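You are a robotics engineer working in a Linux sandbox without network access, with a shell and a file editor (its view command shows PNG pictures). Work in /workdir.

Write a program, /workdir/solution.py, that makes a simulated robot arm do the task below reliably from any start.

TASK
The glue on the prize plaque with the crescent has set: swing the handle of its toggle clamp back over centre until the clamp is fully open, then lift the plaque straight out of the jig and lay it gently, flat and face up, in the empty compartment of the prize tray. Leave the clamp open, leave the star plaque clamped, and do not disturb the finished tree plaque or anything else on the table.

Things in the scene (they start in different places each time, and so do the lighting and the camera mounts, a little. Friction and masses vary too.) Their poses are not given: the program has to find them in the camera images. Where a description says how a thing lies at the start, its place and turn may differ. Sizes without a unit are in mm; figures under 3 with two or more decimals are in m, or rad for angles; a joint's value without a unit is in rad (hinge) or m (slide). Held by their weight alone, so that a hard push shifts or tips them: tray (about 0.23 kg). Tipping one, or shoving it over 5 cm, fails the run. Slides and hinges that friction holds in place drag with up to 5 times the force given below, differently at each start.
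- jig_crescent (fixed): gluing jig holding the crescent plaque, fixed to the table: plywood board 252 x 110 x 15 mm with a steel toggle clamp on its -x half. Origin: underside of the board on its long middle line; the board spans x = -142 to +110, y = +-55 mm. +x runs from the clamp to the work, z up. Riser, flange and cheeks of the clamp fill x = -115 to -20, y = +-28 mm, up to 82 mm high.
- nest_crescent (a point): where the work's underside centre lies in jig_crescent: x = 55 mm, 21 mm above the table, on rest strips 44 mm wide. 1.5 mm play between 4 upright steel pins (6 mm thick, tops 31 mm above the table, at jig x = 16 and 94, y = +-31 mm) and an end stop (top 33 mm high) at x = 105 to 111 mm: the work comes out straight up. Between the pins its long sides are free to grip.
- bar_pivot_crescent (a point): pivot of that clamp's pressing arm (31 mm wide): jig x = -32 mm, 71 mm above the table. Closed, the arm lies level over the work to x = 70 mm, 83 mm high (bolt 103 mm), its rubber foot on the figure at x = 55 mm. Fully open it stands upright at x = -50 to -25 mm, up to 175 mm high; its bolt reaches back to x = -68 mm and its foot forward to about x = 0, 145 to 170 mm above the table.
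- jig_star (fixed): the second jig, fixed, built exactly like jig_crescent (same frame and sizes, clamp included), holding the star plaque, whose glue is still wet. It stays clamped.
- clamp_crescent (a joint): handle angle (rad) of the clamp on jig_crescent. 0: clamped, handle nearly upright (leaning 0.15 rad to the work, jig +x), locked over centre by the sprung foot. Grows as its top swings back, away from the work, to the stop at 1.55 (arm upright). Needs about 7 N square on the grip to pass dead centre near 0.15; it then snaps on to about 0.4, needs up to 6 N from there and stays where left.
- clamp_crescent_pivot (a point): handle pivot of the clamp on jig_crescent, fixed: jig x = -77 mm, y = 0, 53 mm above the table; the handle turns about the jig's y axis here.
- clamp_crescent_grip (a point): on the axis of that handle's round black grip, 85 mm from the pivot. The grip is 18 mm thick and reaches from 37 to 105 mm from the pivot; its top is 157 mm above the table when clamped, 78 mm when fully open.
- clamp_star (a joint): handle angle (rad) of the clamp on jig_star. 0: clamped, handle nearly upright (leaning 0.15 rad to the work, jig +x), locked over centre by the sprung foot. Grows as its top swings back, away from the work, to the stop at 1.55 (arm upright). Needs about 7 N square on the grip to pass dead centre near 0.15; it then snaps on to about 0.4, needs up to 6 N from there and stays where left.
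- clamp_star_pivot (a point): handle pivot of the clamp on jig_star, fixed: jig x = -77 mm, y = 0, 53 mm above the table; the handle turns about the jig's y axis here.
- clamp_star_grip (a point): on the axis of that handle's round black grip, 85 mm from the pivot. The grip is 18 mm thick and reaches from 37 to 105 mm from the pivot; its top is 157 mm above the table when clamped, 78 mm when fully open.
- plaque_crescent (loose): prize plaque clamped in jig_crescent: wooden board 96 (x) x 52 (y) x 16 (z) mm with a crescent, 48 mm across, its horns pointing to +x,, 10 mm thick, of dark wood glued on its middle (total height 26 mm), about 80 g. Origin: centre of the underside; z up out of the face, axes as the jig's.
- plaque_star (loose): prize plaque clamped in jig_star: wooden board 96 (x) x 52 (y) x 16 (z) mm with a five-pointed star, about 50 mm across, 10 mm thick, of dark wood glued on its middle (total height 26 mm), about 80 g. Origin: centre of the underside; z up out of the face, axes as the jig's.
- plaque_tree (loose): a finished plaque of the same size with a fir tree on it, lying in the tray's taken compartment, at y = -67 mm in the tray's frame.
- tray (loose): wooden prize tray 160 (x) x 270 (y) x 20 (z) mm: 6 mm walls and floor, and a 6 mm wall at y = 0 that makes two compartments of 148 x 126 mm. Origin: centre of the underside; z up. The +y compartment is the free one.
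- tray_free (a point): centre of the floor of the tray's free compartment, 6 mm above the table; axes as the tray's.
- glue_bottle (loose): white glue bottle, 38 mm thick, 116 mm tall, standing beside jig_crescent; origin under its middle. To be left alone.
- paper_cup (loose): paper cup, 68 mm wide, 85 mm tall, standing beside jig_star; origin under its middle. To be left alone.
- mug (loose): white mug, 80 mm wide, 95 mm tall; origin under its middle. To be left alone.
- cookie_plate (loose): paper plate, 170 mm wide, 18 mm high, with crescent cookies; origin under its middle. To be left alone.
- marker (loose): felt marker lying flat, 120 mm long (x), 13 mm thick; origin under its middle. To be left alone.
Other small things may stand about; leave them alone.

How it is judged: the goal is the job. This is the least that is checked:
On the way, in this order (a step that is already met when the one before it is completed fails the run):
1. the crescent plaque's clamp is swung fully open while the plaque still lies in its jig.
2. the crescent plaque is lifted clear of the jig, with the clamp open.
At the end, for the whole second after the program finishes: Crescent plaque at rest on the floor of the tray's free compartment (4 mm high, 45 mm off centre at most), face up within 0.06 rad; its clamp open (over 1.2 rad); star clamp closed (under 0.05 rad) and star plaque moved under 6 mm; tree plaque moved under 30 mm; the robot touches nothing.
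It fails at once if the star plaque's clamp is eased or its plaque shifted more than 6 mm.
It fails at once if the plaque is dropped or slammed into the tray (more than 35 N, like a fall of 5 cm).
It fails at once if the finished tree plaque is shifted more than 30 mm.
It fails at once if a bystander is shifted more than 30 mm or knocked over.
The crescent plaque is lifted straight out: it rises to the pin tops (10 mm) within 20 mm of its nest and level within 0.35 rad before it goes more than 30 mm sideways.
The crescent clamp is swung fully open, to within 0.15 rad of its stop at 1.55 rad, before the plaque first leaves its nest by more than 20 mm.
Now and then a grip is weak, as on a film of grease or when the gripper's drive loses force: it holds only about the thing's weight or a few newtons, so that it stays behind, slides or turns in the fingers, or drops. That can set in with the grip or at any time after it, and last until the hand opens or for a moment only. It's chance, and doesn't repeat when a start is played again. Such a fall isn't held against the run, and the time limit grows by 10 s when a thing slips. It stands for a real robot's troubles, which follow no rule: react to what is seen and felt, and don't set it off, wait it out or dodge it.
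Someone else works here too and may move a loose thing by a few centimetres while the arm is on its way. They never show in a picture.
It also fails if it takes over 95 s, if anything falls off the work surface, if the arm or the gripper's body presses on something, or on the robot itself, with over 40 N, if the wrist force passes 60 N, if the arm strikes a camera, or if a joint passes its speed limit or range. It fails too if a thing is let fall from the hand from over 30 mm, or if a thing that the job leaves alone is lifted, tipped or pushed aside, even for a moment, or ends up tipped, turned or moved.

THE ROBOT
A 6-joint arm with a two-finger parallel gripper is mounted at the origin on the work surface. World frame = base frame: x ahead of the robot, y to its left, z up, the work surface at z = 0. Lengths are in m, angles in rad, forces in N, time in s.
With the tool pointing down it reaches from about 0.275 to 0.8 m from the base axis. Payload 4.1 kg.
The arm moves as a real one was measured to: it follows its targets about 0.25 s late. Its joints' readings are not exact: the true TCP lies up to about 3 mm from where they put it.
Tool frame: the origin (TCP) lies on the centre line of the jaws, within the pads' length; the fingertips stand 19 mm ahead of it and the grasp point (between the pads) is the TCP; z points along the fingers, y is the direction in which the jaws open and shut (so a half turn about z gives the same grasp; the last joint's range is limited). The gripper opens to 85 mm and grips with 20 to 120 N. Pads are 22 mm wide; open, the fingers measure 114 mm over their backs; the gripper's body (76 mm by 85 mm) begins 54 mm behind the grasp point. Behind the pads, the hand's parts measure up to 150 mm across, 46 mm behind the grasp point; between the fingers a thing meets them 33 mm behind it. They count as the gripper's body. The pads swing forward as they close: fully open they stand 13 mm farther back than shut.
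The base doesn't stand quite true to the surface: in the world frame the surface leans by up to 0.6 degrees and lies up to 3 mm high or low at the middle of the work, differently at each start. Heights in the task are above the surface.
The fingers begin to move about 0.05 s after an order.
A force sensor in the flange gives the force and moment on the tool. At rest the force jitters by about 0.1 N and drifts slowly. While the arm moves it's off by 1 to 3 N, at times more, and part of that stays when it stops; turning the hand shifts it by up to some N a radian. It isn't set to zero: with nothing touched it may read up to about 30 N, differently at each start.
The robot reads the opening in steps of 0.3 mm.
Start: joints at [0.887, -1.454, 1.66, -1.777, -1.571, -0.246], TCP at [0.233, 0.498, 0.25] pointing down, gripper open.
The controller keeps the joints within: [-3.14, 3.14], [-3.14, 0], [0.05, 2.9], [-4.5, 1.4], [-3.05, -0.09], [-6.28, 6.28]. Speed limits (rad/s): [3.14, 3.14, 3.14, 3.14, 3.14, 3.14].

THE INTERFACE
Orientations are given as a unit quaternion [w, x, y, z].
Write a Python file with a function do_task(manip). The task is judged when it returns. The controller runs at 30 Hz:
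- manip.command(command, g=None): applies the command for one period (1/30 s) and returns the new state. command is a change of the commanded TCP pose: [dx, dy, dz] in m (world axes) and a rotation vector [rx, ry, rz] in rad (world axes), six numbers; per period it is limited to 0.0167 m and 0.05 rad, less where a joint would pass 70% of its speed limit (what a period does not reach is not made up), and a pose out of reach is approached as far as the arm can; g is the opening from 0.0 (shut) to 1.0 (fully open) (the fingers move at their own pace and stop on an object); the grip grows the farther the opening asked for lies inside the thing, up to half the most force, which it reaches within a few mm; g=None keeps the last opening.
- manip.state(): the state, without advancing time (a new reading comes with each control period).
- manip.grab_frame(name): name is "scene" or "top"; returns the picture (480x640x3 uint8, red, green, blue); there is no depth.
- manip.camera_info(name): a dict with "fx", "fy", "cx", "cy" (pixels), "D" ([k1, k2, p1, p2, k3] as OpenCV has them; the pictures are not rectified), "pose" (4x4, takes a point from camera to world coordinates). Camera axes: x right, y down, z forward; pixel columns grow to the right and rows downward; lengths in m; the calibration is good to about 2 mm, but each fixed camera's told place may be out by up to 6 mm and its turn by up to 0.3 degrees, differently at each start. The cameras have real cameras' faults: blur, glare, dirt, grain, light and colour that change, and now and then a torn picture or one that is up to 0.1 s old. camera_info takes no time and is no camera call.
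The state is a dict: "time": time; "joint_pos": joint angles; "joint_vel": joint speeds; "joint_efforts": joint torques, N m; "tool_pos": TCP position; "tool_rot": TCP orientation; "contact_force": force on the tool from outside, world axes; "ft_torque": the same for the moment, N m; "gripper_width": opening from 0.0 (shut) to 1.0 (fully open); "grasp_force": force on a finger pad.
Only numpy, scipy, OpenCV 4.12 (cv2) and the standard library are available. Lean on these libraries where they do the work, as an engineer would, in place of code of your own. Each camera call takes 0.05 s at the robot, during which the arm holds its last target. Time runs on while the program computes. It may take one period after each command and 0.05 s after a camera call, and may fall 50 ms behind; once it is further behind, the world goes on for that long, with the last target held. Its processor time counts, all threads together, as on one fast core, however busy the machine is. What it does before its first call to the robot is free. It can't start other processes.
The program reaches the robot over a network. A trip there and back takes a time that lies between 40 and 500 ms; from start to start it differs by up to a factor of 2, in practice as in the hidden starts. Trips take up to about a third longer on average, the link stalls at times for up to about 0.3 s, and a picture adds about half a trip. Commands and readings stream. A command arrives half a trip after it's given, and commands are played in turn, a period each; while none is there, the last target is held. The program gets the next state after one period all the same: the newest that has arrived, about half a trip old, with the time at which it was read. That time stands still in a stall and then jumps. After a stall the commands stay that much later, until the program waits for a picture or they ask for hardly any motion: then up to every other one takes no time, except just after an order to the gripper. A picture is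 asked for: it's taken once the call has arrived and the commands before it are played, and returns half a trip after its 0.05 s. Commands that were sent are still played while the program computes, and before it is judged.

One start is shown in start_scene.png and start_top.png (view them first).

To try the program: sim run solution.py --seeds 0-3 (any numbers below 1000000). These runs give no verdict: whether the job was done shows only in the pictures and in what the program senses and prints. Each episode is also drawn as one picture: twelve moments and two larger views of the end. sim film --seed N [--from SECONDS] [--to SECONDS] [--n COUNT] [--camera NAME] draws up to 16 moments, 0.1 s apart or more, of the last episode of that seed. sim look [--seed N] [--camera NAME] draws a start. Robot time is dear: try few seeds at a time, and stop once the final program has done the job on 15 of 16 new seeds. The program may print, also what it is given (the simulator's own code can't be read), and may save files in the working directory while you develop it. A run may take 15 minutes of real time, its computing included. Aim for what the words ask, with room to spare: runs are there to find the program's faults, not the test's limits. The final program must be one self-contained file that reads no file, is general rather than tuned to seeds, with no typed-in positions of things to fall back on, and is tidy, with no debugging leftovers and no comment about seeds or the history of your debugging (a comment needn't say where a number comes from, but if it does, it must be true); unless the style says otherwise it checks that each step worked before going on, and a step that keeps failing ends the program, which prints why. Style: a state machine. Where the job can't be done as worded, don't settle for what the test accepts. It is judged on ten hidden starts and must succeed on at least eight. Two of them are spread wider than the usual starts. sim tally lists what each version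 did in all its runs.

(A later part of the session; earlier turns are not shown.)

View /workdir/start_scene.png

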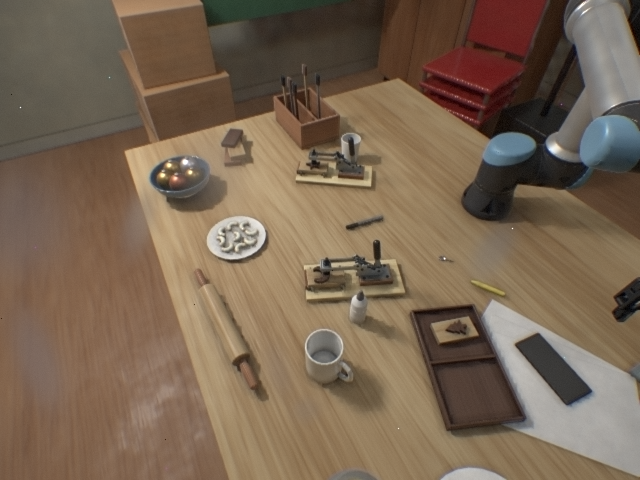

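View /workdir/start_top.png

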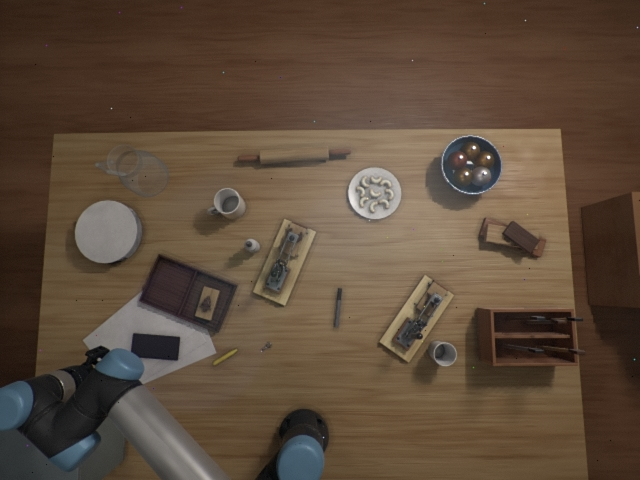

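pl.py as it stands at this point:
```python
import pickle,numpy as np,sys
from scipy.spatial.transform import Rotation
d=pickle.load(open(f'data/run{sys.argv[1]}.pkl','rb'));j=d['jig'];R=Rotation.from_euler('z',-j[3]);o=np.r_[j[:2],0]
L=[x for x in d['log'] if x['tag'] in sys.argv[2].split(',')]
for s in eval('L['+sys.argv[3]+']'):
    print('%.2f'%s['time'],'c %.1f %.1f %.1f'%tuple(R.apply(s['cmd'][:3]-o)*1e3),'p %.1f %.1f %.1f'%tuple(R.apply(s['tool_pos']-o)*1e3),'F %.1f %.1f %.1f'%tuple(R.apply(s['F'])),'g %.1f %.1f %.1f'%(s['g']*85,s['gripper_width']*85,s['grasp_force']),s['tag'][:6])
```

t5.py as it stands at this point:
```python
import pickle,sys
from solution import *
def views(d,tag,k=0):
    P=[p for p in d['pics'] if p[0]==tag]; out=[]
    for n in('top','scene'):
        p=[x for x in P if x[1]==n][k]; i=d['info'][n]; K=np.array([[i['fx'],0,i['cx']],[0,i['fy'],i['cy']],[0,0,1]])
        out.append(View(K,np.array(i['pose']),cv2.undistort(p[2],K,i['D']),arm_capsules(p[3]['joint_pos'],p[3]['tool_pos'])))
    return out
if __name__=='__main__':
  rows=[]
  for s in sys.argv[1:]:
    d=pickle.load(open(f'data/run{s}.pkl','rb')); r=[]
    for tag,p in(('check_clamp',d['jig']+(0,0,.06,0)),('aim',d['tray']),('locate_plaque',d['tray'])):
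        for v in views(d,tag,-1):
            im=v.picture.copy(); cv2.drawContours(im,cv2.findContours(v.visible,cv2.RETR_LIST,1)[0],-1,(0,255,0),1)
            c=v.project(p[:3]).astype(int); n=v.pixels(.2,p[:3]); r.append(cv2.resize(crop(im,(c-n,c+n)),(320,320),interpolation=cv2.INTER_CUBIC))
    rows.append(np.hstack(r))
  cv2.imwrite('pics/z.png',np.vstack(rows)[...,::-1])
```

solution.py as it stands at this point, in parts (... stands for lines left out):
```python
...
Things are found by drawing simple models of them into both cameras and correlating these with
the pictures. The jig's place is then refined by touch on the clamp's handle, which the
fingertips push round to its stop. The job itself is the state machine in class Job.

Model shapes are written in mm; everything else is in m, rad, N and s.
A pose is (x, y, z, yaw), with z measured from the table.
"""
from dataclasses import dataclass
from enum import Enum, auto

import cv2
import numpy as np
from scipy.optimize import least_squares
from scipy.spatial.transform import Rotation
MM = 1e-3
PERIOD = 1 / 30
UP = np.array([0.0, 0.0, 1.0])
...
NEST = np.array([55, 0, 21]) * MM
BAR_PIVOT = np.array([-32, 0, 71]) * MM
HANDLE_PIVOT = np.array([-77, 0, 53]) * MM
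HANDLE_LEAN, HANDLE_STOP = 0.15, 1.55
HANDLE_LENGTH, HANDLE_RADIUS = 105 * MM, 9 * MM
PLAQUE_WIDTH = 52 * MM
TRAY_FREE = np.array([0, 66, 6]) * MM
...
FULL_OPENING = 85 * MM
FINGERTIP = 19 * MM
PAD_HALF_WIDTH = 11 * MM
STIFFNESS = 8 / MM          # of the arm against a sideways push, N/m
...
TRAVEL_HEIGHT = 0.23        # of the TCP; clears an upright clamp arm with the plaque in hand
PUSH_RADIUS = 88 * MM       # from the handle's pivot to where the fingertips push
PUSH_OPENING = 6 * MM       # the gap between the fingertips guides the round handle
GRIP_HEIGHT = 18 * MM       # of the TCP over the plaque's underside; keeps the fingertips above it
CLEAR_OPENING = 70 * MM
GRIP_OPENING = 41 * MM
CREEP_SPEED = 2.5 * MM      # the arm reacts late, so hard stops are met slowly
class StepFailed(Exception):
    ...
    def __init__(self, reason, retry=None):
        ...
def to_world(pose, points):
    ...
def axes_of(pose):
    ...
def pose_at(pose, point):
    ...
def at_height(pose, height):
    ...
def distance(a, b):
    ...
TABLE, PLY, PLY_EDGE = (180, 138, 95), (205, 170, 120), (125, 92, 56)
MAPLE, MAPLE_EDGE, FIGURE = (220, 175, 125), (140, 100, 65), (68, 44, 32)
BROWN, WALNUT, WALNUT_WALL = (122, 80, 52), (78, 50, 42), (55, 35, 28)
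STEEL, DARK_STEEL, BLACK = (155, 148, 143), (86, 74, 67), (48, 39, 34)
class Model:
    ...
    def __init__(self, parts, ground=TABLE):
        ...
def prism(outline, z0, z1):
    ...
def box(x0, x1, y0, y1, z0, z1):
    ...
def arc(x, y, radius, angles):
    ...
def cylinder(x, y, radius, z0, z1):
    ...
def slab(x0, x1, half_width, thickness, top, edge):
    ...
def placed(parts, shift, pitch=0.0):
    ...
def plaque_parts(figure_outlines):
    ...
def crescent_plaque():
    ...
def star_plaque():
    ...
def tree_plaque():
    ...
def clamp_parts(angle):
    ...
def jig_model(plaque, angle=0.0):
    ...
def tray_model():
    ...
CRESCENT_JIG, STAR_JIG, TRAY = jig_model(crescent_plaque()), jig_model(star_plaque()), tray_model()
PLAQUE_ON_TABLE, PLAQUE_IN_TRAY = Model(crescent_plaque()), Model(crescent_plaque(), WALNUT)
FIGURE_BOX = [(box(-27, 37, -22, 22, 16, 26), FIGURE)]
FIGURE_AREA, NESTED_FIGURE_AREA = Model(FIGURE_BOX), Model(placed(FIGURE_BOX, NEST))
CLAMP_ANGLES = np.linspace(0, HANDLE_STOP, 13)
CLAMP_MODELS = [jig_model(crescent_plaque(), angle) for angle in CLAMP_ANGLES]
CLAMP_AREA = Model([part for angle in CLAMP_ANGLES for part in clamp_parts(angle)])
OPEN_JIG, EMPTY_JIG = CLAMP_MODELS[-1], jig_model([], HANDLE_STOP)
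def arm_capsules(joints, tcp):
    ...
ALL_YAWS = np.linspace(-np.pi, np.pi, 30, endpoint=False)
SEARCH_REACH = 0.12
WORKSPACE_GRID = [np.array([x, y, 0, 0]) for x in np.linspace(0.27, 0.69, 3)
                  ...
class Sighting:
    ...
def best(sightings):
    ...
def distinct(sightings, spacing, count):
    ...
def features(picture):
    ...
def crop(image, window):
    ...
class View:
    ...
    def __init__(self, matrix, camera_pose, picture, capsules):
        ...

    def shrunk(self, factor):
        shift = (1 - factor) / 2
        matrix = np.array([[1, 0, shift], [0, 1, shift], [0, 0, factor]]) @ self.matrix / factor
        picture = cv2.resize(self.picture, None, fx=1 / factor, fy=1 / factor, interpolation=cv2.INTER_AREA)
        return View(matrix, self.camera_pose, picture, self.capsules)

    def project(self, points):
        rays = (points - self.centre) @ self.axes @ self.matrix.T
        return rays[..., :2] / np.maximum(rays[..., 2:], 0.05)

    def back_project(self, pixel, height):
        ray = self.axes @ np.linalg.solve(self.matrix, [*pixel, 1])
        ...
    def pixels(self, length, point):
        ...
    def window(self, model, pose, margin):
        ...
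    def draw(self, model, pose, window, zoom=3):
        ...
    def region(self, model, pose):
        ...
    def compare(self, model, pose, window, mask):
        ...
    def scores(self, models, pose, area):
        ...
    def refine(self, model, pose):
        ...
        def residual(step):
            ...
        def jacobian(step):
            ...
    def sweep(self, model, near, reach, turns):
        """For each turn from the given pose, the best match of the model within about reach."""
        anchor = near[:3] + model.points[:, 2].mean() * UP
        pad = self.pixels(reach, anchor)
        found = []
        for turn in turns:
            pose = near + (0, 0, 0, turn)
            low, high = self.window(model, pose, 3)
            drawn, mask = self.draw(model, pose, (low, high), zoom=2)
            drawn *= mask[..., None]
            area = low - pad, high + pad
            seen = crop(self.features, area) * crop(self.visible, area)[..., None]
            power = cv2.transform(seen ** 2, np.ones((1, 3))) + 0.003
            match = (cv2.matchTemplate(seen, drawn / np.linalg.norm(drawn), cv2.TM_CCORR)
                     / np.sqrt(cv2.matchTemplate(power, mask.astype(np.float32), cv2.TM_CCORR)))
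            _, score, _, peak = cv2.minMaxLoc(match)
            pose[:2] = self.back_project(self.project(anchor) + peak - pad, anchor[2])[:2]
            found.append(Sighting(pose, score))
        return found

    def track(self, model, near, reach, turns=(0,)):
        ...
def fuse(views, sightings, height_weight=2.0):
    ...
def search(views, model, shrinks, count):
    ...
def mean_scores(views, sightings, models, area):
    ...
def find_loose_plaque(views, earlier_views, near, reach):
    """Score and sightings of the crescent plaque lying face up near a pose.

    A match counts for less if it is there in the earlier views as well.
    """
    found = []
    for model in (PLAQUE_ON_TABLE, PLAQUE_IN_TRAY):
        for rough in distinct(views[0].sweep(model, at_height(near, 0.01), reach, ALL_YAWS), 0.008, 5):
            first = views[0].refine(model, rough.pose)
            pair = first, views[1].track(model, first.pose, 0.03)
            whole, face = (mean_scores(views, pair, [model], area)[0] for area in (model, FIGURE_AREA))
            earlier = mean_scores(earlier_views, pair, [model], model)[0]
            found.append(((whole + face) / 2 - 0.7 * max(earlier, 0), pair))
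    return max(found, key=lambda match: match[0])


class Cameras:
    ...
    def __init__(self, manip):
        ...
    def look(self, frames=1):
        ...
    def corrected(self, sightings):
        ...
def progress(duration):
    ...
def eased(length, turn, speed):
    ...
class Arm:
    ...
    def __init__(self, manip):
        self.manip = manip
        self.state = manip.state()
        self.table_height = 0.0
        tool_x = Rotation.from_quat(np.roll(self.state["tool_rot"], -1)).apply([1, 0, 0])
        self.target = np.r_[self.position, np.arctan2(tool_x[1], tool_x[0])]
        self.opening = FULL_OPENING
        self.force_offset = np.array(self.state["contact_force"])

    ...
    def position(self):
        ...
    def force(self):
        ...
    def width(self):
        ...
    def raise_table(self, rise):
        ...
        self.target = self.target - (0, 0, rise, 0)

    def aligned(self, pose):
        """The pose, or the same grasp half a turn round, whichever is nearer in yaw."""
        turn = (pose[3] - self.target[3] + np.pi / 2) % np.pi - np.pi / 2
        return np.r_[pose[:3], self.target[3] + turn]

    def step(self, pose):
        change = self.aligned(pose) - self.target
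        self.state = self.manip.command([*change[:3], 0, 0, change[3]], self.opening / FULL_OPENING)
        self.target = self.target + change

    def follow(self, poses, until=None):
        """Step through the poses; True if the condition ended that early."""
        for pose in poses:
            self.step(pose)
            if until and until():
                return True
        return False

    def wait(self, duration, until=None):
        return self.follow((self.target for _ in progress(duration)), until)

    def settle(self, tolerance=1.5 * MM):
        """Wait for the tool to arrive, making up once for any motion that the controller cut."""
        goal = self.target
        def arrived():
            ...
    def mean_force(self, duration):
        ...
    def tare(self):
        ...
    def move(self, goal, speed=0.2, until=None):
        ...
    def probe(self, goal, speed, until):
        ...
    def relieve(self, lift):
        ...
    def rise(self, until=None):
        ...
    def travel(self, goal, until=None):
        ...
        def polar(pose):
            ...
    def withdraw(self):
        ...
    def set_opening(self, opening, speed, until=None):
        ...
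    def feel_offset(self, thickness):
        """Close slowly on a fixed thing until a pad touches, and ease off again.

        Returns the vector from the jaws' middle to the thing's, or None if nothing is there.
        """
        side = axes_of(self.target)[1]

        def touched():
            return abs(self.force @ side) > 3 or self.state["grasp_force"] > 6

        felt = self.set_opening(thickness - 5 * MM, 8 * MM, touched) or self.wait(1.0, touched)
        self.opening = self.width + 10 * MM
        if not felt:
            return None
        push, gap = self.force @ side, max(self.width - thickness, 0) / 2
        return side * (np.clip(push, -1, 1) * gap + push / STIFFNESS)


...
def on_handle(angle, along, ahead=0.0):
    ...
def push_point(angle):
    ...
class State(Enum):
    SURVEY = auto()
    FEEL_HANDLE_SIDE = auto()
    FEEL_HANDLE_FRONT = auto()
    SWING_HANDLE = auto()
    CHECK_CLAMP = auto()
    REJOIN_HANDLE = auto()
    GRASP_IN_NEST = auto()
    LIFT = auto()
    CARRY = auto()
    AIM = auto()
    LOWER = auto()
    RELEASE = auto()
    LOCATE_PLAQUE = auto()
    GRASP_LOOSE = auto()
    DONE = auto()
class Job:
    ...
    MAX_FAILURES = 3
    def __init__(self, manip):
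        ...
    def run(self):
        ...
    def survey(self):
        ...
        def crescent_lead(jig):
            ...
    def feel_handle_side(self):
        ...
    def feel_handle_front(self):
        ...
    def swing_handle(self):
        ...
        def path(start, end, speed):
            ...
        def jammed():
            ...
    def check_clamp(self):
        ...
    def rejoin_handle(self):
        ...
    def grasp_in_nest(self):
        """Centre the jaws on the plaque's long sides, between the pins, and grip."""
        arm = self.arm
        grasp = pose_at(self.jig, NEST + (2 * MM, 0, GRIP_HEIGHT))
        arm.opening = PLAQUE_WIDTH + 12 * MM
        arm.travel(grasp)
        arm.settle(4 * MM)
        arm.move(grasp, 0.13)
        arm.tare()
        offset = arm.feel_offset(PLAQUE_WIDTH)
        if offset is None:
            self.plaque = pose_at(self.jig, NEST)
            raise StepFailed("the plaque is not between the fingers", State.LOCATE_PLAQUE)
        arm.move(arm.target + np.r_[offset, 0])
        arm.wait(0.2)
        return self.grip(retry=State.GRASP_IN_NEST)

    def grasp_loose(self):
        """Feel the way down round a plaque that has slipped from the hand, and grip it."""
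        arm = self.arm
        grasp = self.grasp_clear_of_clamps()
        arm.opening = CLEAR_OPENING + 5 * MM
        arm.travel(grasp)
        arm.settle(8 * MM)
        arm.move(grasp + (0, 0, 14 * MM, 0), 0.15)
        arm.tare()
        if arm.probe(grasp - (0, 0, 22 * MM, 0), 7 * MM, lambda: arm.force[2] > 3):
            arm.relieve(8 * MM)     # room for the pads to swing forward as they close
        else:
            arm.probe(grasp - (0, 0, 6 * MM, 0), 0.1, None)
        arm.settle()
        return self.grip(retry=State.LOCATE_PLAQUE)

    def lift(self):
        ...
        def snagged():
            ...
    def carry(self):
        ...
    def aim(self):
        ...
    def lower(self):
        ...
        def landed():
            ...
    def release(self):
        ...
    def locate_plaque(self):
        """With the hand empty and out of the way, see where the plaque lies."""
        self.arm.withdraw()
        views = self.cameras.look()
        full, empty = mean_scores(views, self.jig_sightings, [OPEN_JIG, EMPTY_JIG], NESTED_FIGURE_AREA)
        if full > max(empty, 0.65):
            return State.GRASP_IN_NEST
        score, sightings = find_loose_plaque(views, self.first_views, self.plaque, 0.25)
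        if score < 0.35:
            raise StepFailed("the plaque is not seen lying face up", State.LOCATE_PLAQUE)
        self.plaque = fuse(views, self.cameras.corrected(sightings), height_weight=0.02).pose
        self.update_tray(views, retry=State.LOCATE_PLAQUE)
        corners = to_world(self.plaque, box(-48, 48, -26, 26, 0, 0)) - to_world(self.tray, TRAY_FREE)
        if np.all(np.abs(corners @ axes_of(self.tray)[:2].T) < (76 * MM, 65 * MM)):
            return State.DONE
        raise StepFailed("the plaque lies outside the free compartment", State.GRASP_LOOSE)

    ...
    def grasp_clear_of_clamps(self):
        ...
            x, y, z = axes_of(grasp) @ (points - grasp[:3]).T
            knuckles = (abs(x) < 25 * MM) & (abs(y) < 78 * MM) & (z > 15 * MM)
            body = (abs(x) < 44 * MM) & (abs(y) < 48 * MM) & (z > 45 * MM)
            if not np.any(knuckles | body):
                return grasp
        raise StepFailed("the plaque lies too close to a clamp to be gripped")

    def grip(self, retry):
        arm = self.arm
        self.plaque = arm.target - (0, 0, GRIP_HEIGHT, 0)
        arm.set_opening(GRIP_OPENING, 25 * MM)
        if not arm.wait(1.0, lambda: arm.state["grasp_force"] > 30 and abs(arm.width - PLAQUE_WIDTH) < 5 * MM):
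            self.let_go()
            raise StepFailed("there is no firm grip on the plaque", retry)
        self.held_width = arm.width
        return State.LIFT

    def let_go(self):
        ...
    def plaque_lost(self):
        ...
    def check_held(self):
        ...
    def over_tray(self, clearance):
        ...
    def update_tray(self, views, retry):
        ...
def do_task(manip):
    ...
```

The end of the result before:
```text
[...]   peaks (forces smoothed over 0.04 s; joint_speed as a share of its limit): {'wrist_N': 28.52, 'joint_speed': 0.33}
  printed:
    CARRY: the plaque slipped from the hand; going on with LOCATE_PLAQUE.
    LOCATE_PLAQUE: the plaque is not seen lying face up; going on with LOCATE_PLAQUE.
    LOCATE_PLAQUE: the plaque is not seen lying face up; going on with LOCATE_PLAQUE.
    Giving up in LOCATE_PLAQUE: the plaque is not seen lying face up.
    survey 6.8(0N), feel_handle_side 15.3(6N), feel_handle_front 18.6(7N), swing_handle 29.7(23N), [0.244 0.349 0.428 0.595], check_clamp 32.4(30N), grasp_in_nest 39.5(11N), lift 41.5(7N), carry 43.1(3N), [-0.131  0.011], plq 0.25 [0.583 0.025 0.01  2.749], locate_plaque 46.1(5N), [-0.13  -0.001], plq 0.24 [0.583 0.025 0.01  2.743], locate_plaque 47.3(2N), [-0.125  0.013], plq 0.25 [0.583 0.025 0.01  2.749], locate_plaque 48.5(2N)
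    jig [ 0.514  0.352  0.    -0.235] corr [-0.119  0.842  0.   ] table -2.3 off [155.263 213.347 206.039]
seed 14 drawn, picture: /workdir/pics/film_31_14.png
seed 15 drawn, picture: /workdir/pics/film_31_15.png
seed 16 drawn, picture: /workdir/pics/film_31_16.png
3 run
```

```bash
cd /workdir; python3 -c "
import cv2,numpy as np
cv2.imwrite('pics/z.png',cv2.resize(np.vstack([cv2.imread(f'pics/film_31_{s}.png')[675:] for s in(14,15,16)]),None,fx=1.5,fy=1.5,interpolation=2))"; python3 pl.py 13 grasp_loose -110::3; python3 - <<'E'
from t5 import *
r=[]
for s,p in((13,(.659,.235,.02)),(14,None),(16,None)):
    d=pickle.load(open(f'data/run{s}.pkl','rb')); n=.1 if p else .25; p=np.array(p or [*d['pics'][-1][5][:2],0]); print(p)
    r.append(np.vstack([cv2.resize(crop(v.picture,(v.project(p).astype(int)-v.pixels(n,p),v.project(p).astype(int)+v.pixels(n,p))),(500,500),interpolation=2) for v in views(d,'locate_plaque')]))
cv2.imwrite('pics/z2.png',np.hstack(r)[...,::-1])
E
```

View /workdir/pics/z.png

View /workdir/pics/z2.png

```text
51.58 c 48.0 5.6 30.8 p 48.0 5.6 34.1 F -0.6 0.7 -0.6 g 75.0 74.8 0.0 grasp_
51.68 c 48.0 5.6 30.1 p 48.0 5.6 33.3 F -0.3 1.0 -1.0 g 75.0 74.8 0.0 grasp_
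51.74 c 48.0 5.6 29.4 p 48.0 5.6 32.9 F 0.2 1.4 -0.7 g 75.0 74.8 0.0 grasp_
51.88 c 48.0 5.6 28.7 p 48.0 5.6 32.0 F 0.1 0.6 -0.6 g 75.0 74.8 0.0 grasp_
51.97 c 48.0 5.6 28.0 p 48.0 5.6 31.3 F 0.1 0.4 -0.2 g 75.0 74.8 0.0 grasp_
52.08 c 48.0 5.6 27.3 p 48.0 5.6 30.5 F -0.2 0.6 -0.5 g 75.0 74.8 0.0 grasp_
52.16 c 48.0 5.6 26.6 p 48.0 5.6 30.0 F -0.5 0.7 -0.3 g 75.0 74.8 0.0 grasp_
52.24 c 48.0 5.6 25.9 p 48.0 5.6 29.4 F -0.5 0.6 -0.3 g 75.0 74.8 0.0 grasp_
52.38 c 48.0 5.6 25.2 p 48.0 5.6 28.4 F -0.4 0.7 -0.1 g 75.0 74.8 0.0 grasp_
52.46 c 48.0 5.6 24.5 p 48.0 5.6 27.9 F 0.3 0.6 -0.2 g 75.0 74.8 0.0 grasp_
52.58 c 48.0 5.6 23.8 p 48.0 5.6 27.1 F 0.5 0.5 -0.3 g 75.0 74.8 0.0 grasp_
52.68 c 48.0 5.6 23.1 p 48.0 5.6 26.3 F 0.5 0.3 -0.1 g 75.0 74.8 0.0 grasp_
52.76 c 48.0 5.6 22.4 p 48.0 5.6 25.8 F 0.1 0.8 -0.4 g 75.0 74.8 0.0 grasp_
52.84 c 48.0 5.6 21.7 p 48.0 5.6 25.2 F -0.1 1.0 -0.5 g 75.0 74.8 0.0 grasp_
52.98 c 48.0 5.6 21.0 p 48.0 5.6 24.3 F -0.5 1.1 -0.3 g 75.0 74.8 0.0 grasp_
53.08 c 48.0 5.6 20.3 p 48.0 5.6 23.6 F -0.2 1.1 0.1 g 75.0 74.8 0.0 grasp_
53.17 c 48.0 5.6 25.6 p 48.0 5.6 23.2 F -4.0 -2.2 7.8 g 75.0 74.8 3.9 grasp_
53.27 c 48.0 5.6 31.3 p 48.1 5.7 23.1 F -8.3 -5.9 15.8 g 75.0 75.2 8.0 grasp_
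53.38 c 48.0 5.6 31.3 p 48.1 5.7 22.9 F -13.1 -8.8 24.2 g 75.0 75.2 12.3 grasp_
53.48 c 48.0 5.6 31.3 p 48.0 5.7 23.1 F -9.5 -6.5 15.2 g 75.0 75.2 7.7 grasp_
53.58 c 48.0 5.6 31.3 p 48.0 5.6 24.8 F -0.1 0.7 -0.1 g 75.0 74.8 0.0 grasp_
53.67 c 48.0 5.6 31.3 p 48.0 5.6 27.8 F -0.0 1.1 -0.0 g 75.0 74.8 0.0 grasp_
53.77 c 48.0 5.6 31.3 p 48.0 5.6 29.6 F 0.1 0.7 -0.7 g 75.0 74.8 0.0 grasp_
53.87 c 48.0 5.6 31.3 p 48.0 5.6 30.5 F 0.4 1.2 -0.7 g 73.3 74.8 0.0 grasp_
53.98 c 48.0 5.6 31.3 p 48.0 5.6 31.0 F 0.5 1.0 -0.9 g 70.9 74.8 0.0 grasp_
54.08 c 48.0 5.6 31.3 p 48.0 5.6 31.2 F 0.3 1.1 -1.1 g 68.4 73.6 0.0 grasp_
54.18 c 48.0 5.6 31.3 p 48.0 5.6 31.3 F -0.2 1.3 -1.1 g 65.9 71.0 0.0 grasp_
54.27 c 48.0 5.6 31.3 p 48.0 5.6 31.3 F 0.1 1.4 -1.2 g 63.4 68.8 0.0 grasp_
54.38 c 48.0 5.6 31.3 p 48.0 5.6 31.3 F 0.2 0.8 -1.0 g 60.9 66.2 0.0 grasp_
54.45 c 48.0 5.6 31.3 p 48.0 5.6 31.3 F -0.2 0.7 -0.6 g 58.4 64.7 0.4 grasp_
54.57 c 48.0 5.6 31.3 p 48.1 4.9 31.6 F -4.7 -9.1 9.6 g 55.9 62.1 5.1 grasp_
54.68 c 48.0 5.6 31.3 p 48.2 4.1 32.0 F -12.7 -23.9 22.1 g 53.4 58.9 12.3 grasp_
54.77 c 48.0 5.6 31.3 p 48.4 3.4 32.3 F -15.0 -34.6 30.1 g 51.0 57.0 17.4 grasp_
54.86 c 48.0 5.6 31.3 p 48.6 2.8 32.6 F -18.2 -38.2 34.9 g 48.5 55.1 23.1 grasp_
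54.98 c 48.0 5.6 31.3 p 48.9 2.7 33.0 F -16.8 -38.7 36.5 g 46.0 53.5 53.1 grasp_
55.07 c 48.0 5.6 31.3 p 49.0 2.7 33.1 F -16.2 -38.4 36.3 g 43.5 53.5 53.2 grasp_
55.18 c 48.0 5.6 31.3 p 49.0 2.7 33.1 F -15.6 -38.1 35.9 g 41.0 53.5 53.2 grasp_
[0.659 0.235 0.02 ]
[ 0.59858538 -0.25833362  0.        ]
[0.61916205 0.01844087 0.        ]
```

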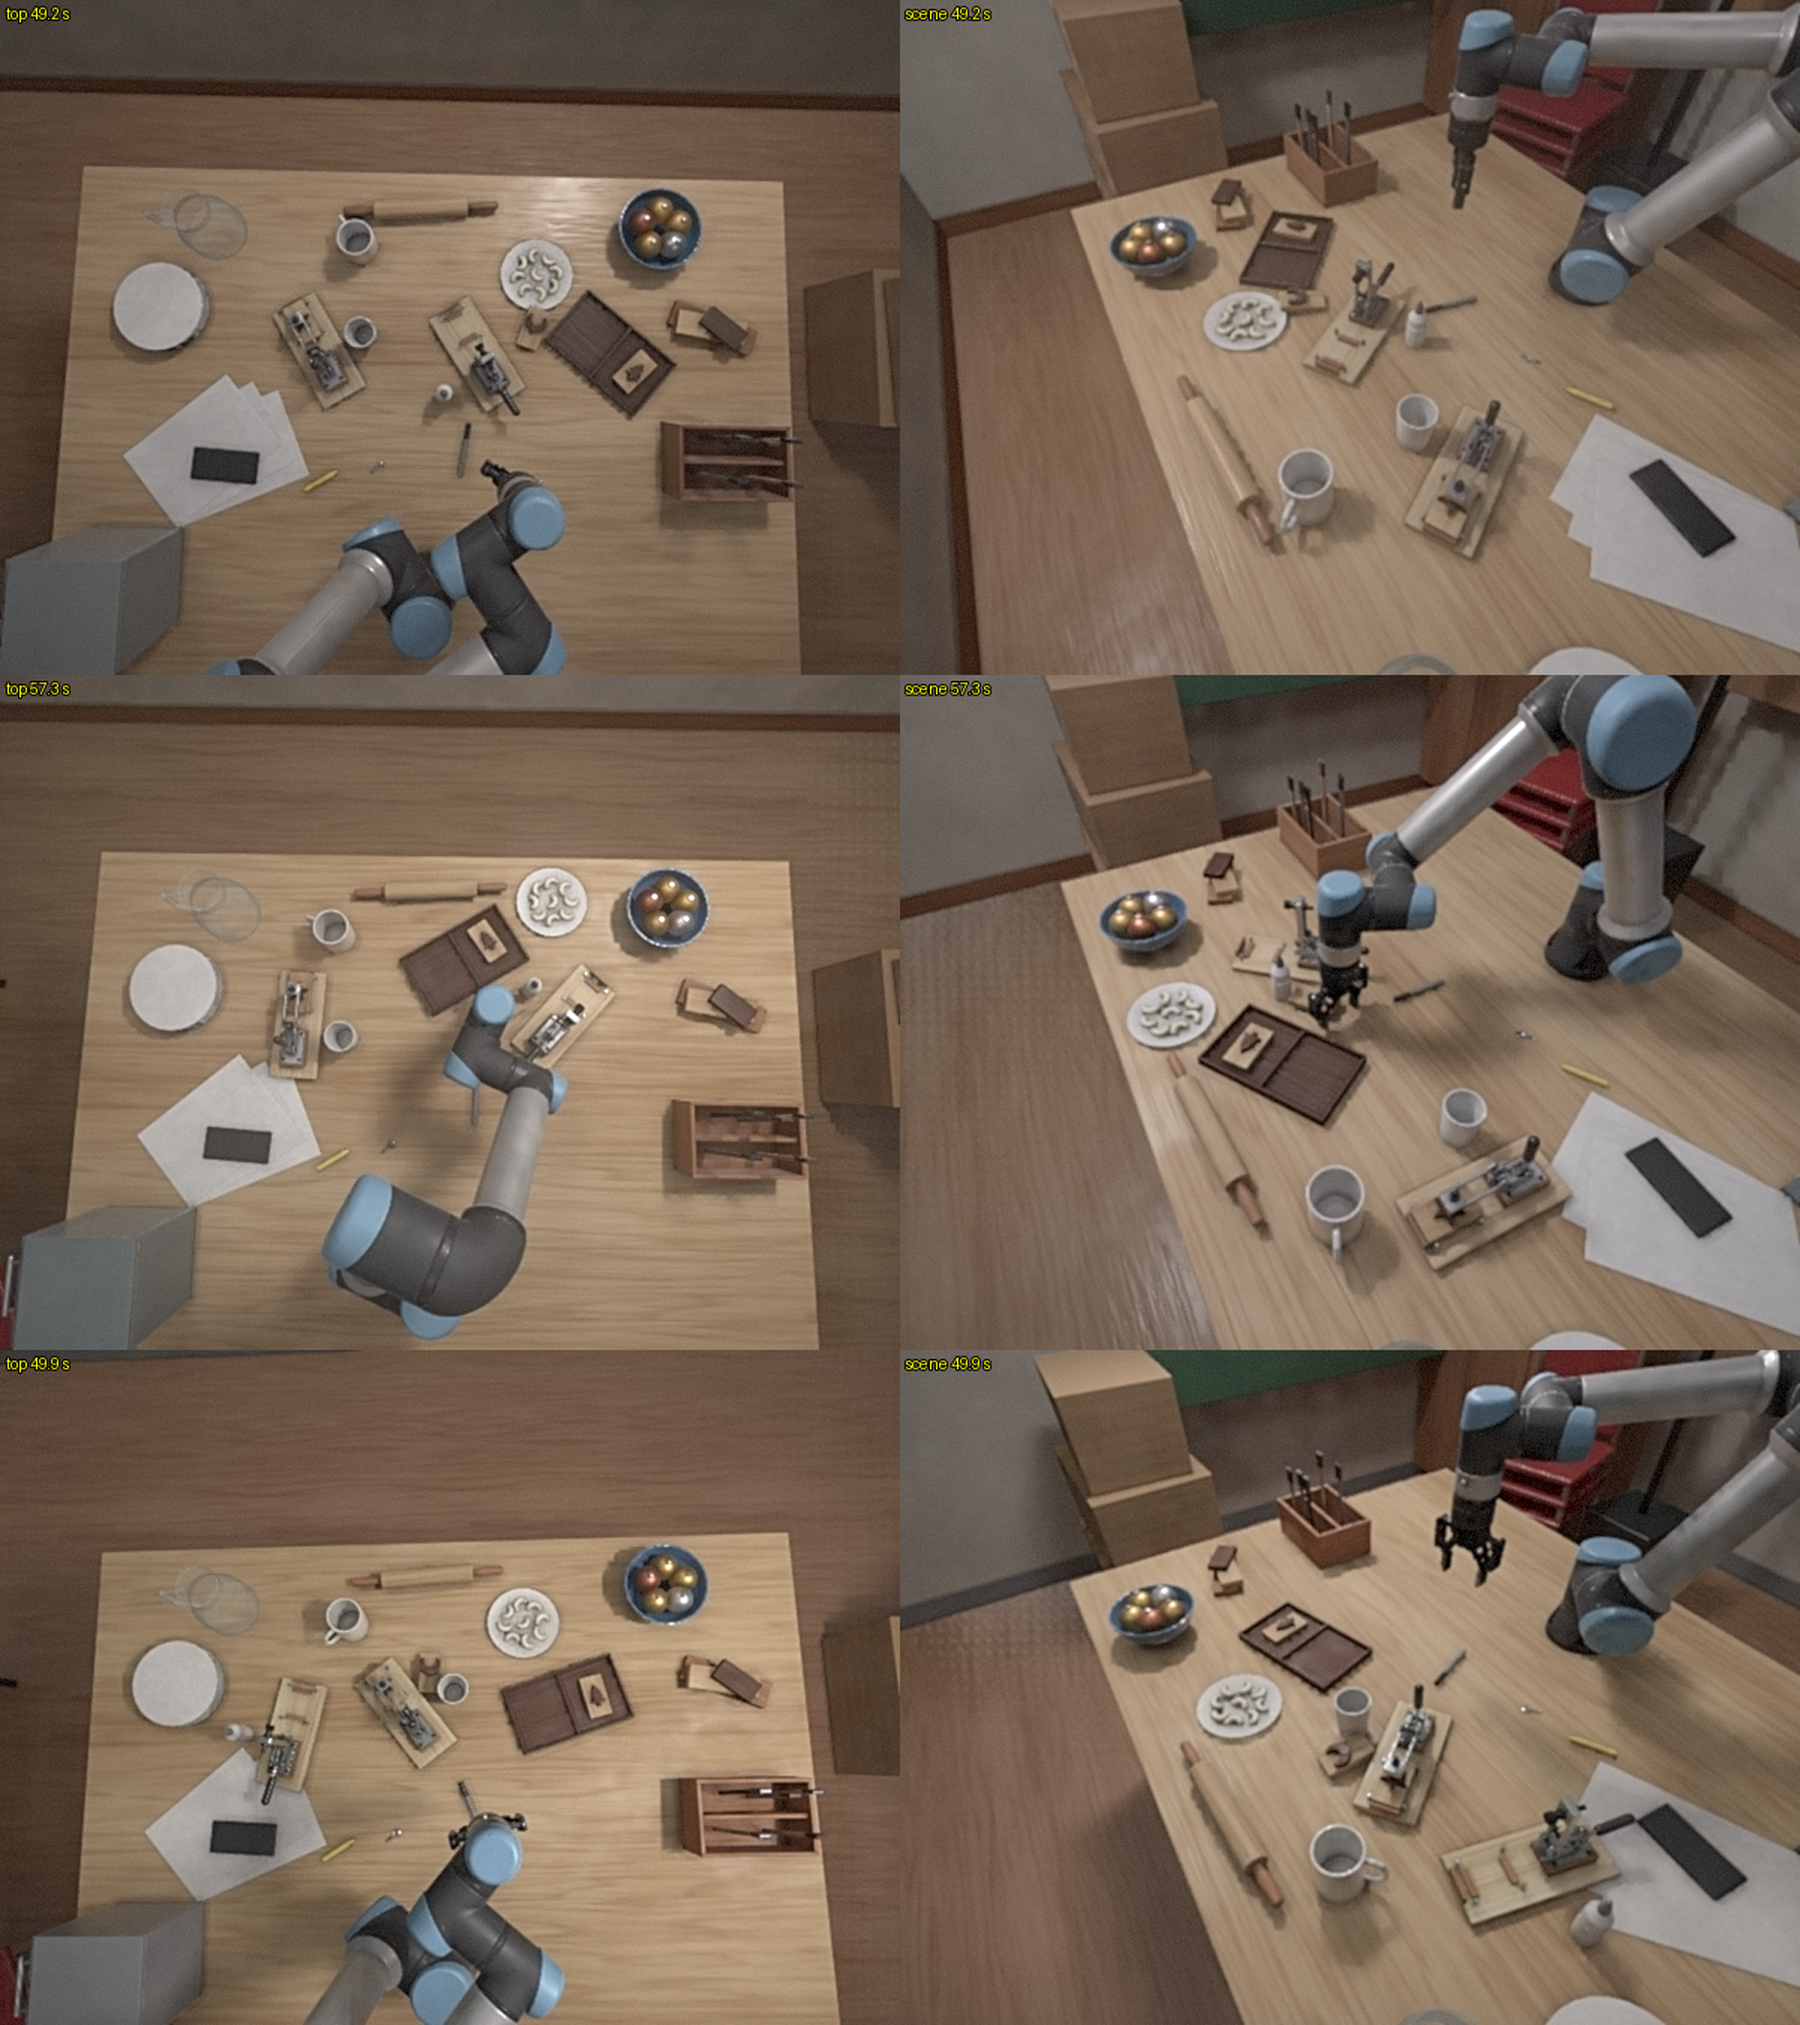

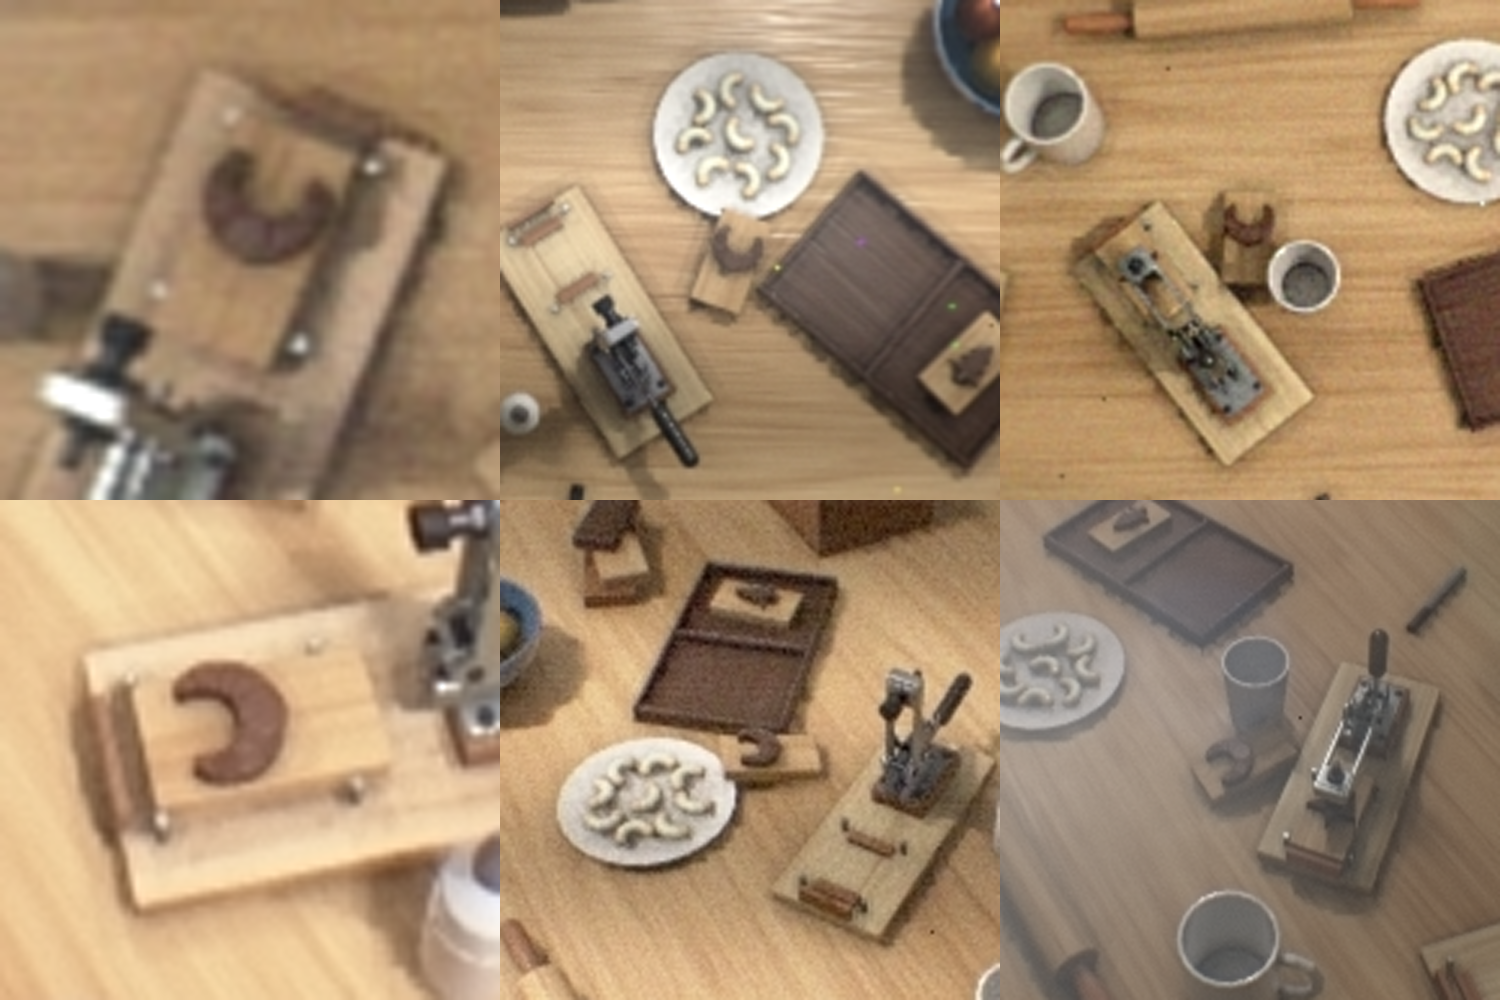

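```bash
cd /workdir; sim film --seed 15 --from 48.5 --to 57.3 --n 4 --camera scene; sim film --seed 15 --from 48 --to 48.5 --n 1 --camera top; sim film --seed 15 --from 55.2 --to 57.3 --n 4 --camera scene; python3 -c "
import cv2,glob,os
for f in sorted(glob.glob('pics/film*'),key=os.path.getmtime)[-3:]: print(f,cv2.imread(f).shape)"
```

```text
picture: /workdir/pics/part_0_15.png
picture: /workdir/pics/part_1_15.png
picture: /workdir/pics/part_2_15.png
pics/film_31_14.png (1125, 1200, 3)
pics/film_31_15.png (1125, 1200, 3)
pics/film_31_16.png (1125, 1200, 3)
```

View /workdir/pics/part_0_15.png

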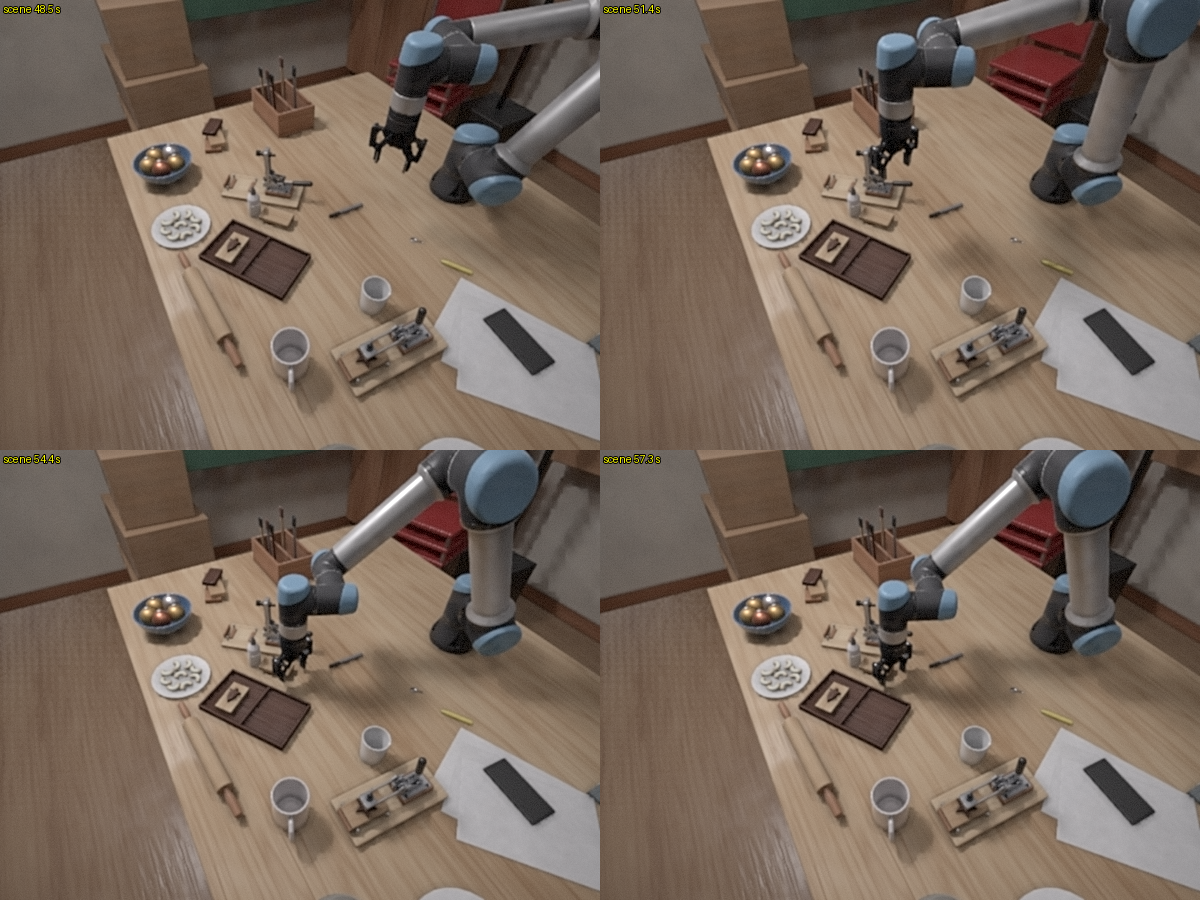

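```bash
cd /workdir; python3 -c "
import cv2,numpy as np
a=cv2.imread('pics/part_0_15.png');b=cv2.imread('pics/part_1_15.png');c=cv2.imread('pics/part_2_15.png');print(b.shape)
k=b.shape[0]/675
R=lambda x:cv2.resize(x,(480,480),interpolation=2)
cv2.imwrite('pics/z.png',np.hstack([R(a[160:260,225:325]),R(b[int(270*k):int(410*k),int(430*k):int(570*k)]),R(c[160:260,835:935]),R(c[610:710,835:935])]))"
```

View /workdir/pics/z.png

```text
(450, 1200, 3)
```

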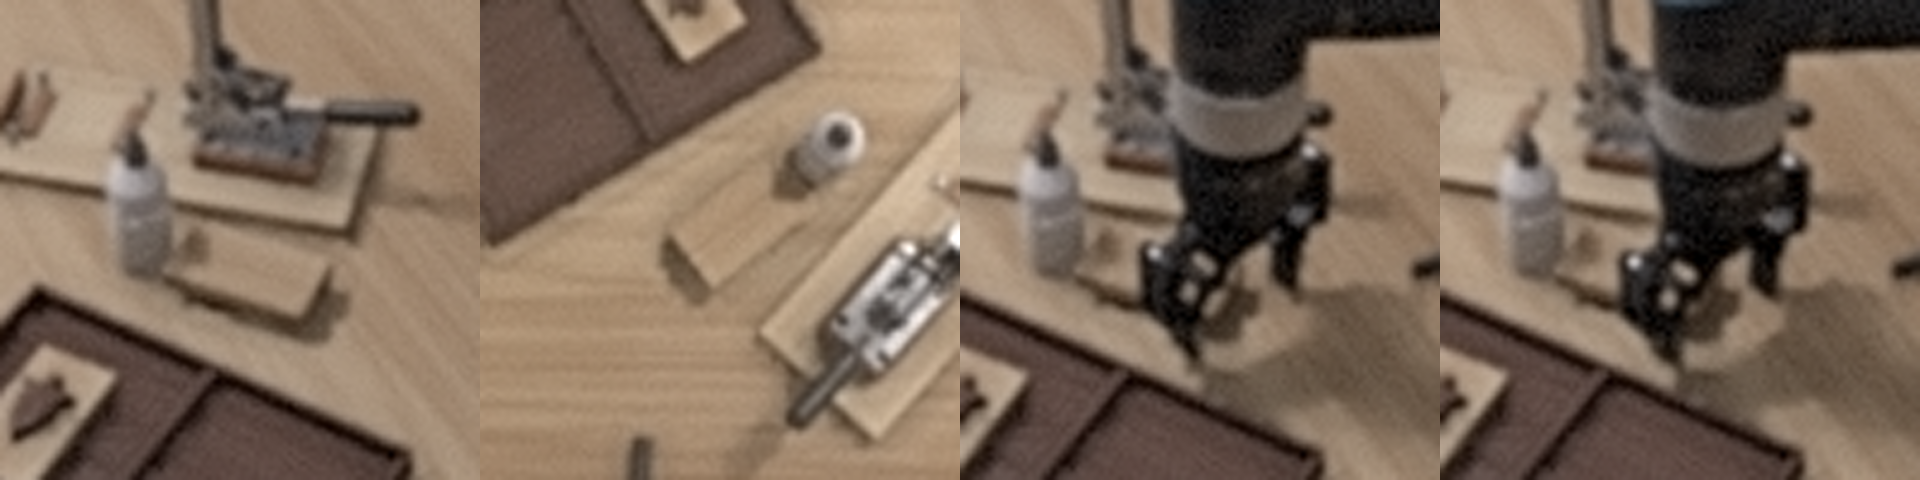

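```bash
cd /workdir; export OMP_NUM_THREADS=1 OPENBLAS_NUM_THREADS=1; python3 - <<'E'
s=open('solution.py').read()
def rep(a,b):
    global s
    assert s.count(a)==1,(s.count(a),a); s=s.replace(a,b)
def blk(a,b,new):
    global s
    i=s.index(a); j=s.index(b,i); s=s[:i]+new+s[j:]
rep('from dataclasses','from copy import copy\nfrom dataclasses')
rep('''    def project(self''','''    def change_since(self, earlier):
        """This view with only the features that are new."""
        view = copy(self)
        view.features, view.visible = self.features - earlier.features, self.visible & earlier.visible
        return view

    def project(self''')
blk('''    found = []
    for model in (PLAQUE''','            whole, face','''    top_change, scene_change = (view.change_since(old) for view, old in zip(views, earlier_views))
    found = []
    for model in (PLAQUE_ON_TABLE, PLAQUE_IN_TRAY):
        candidates = [s for view in (top_change, views[0])
                      for s in distinct(view.sweep(model, at_height(near, 0.01), reach, ALL_YAWS), 0.008, 3)]
        for rough in candidates:
            first = views[0].refine(model, rough.pose)
            second = best([views[1].refine(model, view.sweep(model, first.pose, 0.03, (0,))[0].pose)
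                           for view in (scene_change, views[1])])
            pair = first, second
''')
blk('    def step(self','    def follow','''    def step(self, pose):
        """Command one period. After a small step, hold still for as long as the link stalls."""
        change = self.aligned(pose) - self.target
        self.target = self.target + change
        self.send(change)
        while self.stale_readings > 2 and np.linalg.norm(change[:3]) < 1.5 * MM:
            self.send(np.zeros(4))

    def send(self, change):
        state = self.manip.command([*change[:3], 0, 0, change[3]], self.opening / FULL_OPENING)
        self.stale_readings = self.stale_readings + 1 if state["time"] == self.state["time"] else 0
        self.state = state

''')
rep('''        self.table_height = 0.0
''','''        self.stale_readings = 0
        self.table_height = 0.0
''')
blk('        if arm.probe(grasp - (0, 0, 22','    def lift','''        if arm.probe(grasp - (0, 0, 16 * MM, 0), 3.5 * MM, touched) or arm.wait(0.5, touched):
            arm.relieve(8 * MM)     # room for the pads to swing forward as they close
        else:
            arm.relieve(10 * MM)
        arm.wait(0.3)
        arm.settle()
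        return self.grip(retry=State.LOCATE_PLAQUE)

''')
rep('''        grasp = self.grasp_clear_of_clamps()
''','''        grasp = self.grasp_clear_of_clamps()

        def touched():
            return arm.force[2] > 3

''')
blk('        offset = arm.feel_offset(PLAQUE_WIDTH)','        return self.grip(retry=State.GRASP_IN','')
rep('"""Centre the jaws on the plaque\'s long sides, between the pins, and grip."""','"""Grip the plaque\'s long sides between the pins, near its centre of mass."""')
rep('''    def grip(self, retry):
''','''    def grip(self, retry):
        """Centre the jaws on the plaque by touch, then close them."""
''')
rep('''        arm.set_opening(GRIP_OPENING, 25''','''        offset = arm.feel_offset(PLAQUE_WIDTH)
        if offset is None:
            raise StepFailed("the plaque is not between the fingers", State.LOCATE_PLAQUE)
        arm.move(arm.target + np.r_[offset, 0])
        arm.wait(0.2)
        arm.settle()
        arm.set_opening(GRIP_OPENING, 25''')
rep('Close slowly on a fixed thing until a pad touches','Close slowly on a thing until it resists')
blk('        if score < 0.35:','        self.update_tray(views','''        plaque = fuse(views, self.cameras.corrected(sightings), height_weight=0.02).pose
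        if score < 0.35 or plaque[2] < -15 * MM:
            raise StepFailed("the plaque is not seen lying face up", State.LOCATE_PLAQUE)
        self.plaque = plaque
''')
open('solution.py','w').write(s)
E
cat > t6.py <<'E'
from t5 import *
import time
np.set_printoptions(precision=3,suppress=True,linewidth=200)
for s in(0,1,2,3,5,6,7,8,9,10,11,12,13,14,16):
    d=pickle.load(open(f'data/run{s}.pkl','rb')); V=views(d,'locate_plaque'); E=views(d,'survey',1); t=time.process_time()
    near=[p for p in d['pics'] if p[0]=='locate_plaque'][0][5]
    sc,p=find_loose_plaque(V,E,near,.25); T=np.diff([x['time'] for x in d['log']])
    print(s,'%.2f'%sc,fuse(V,p,.02).pose,'%.1fs'%(time.process_time()-t),'min grip',min(x['grasp_force'] for x in d['log'] if x['tag'] in('carry','aim','lower')),'stale3',((T[2:]==0)&(T[1:-1]==0)&(T[:-2]==0)).sum())
E
python3 t6.py
```

```text
0 0.74 [ 0.451 -0.299  0.016 -0.808] 2.3s min grip 62.1891725063324 stale3 22
1 0.75 [ 0.47  -0.288  0.003  0.048] 2.2s min grip 62.24877119064331 stale3 7
2 0.78 [ 0.569  0.37   0.012 -0.572] 2.4s min grip 62.2621214389801 stale3 17
3 0.68 [ 0.522 -0.264 -0.003  0.018] 2.2s min grip 62.273075580596924 stale3 6
5 0.76 [ 0.622 -0.01   0.006 -0.414] 2.1s min grip 62.26908087730408 stale3 15
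6 0.79 [0.569 0.068 0.002 0.564] 2.2s min grip 62.18492388725281 stale3 22
7 0.76 [ 0.477 -0.287  0.005 -0.367] 2.0s min grip 62.28215575218201 stale3 14
8 0.79 [ 0.64   0.055  0.001 -0.358] 2.4s min grip 62.265729904174805 stale3 24
9 0.78 [ 0.616 -0.342  0.007 -0.67 ] 1.9s min grip 62.216126918792725 stale3 5
10 0.85 [ 0.564 -0.237  0.002 -0.251] 2.3s min grip 62.25132465362549 stale3 16
11 0.64 [0.463 0.168 0.002 0.023] 2.4s min grip 62.200212478637695 stale3 11
12 0.48 [ 0.539  0.369  0.018 -0.504] 2.5s min grip 0.0 stale3 19
13 0.62 [ 0.659  0.234  0.026 -0.436] 2.3s min grip 0.0 stale3 21
14 0.61 [ 0.587 -0.233  0.    -0.402] 2.4s min grip 0.0 stale3 13
16 0.51 [ 0.635  0.02  -0.016  0.107] 2.3s min grip 0.0 stale3 15
```

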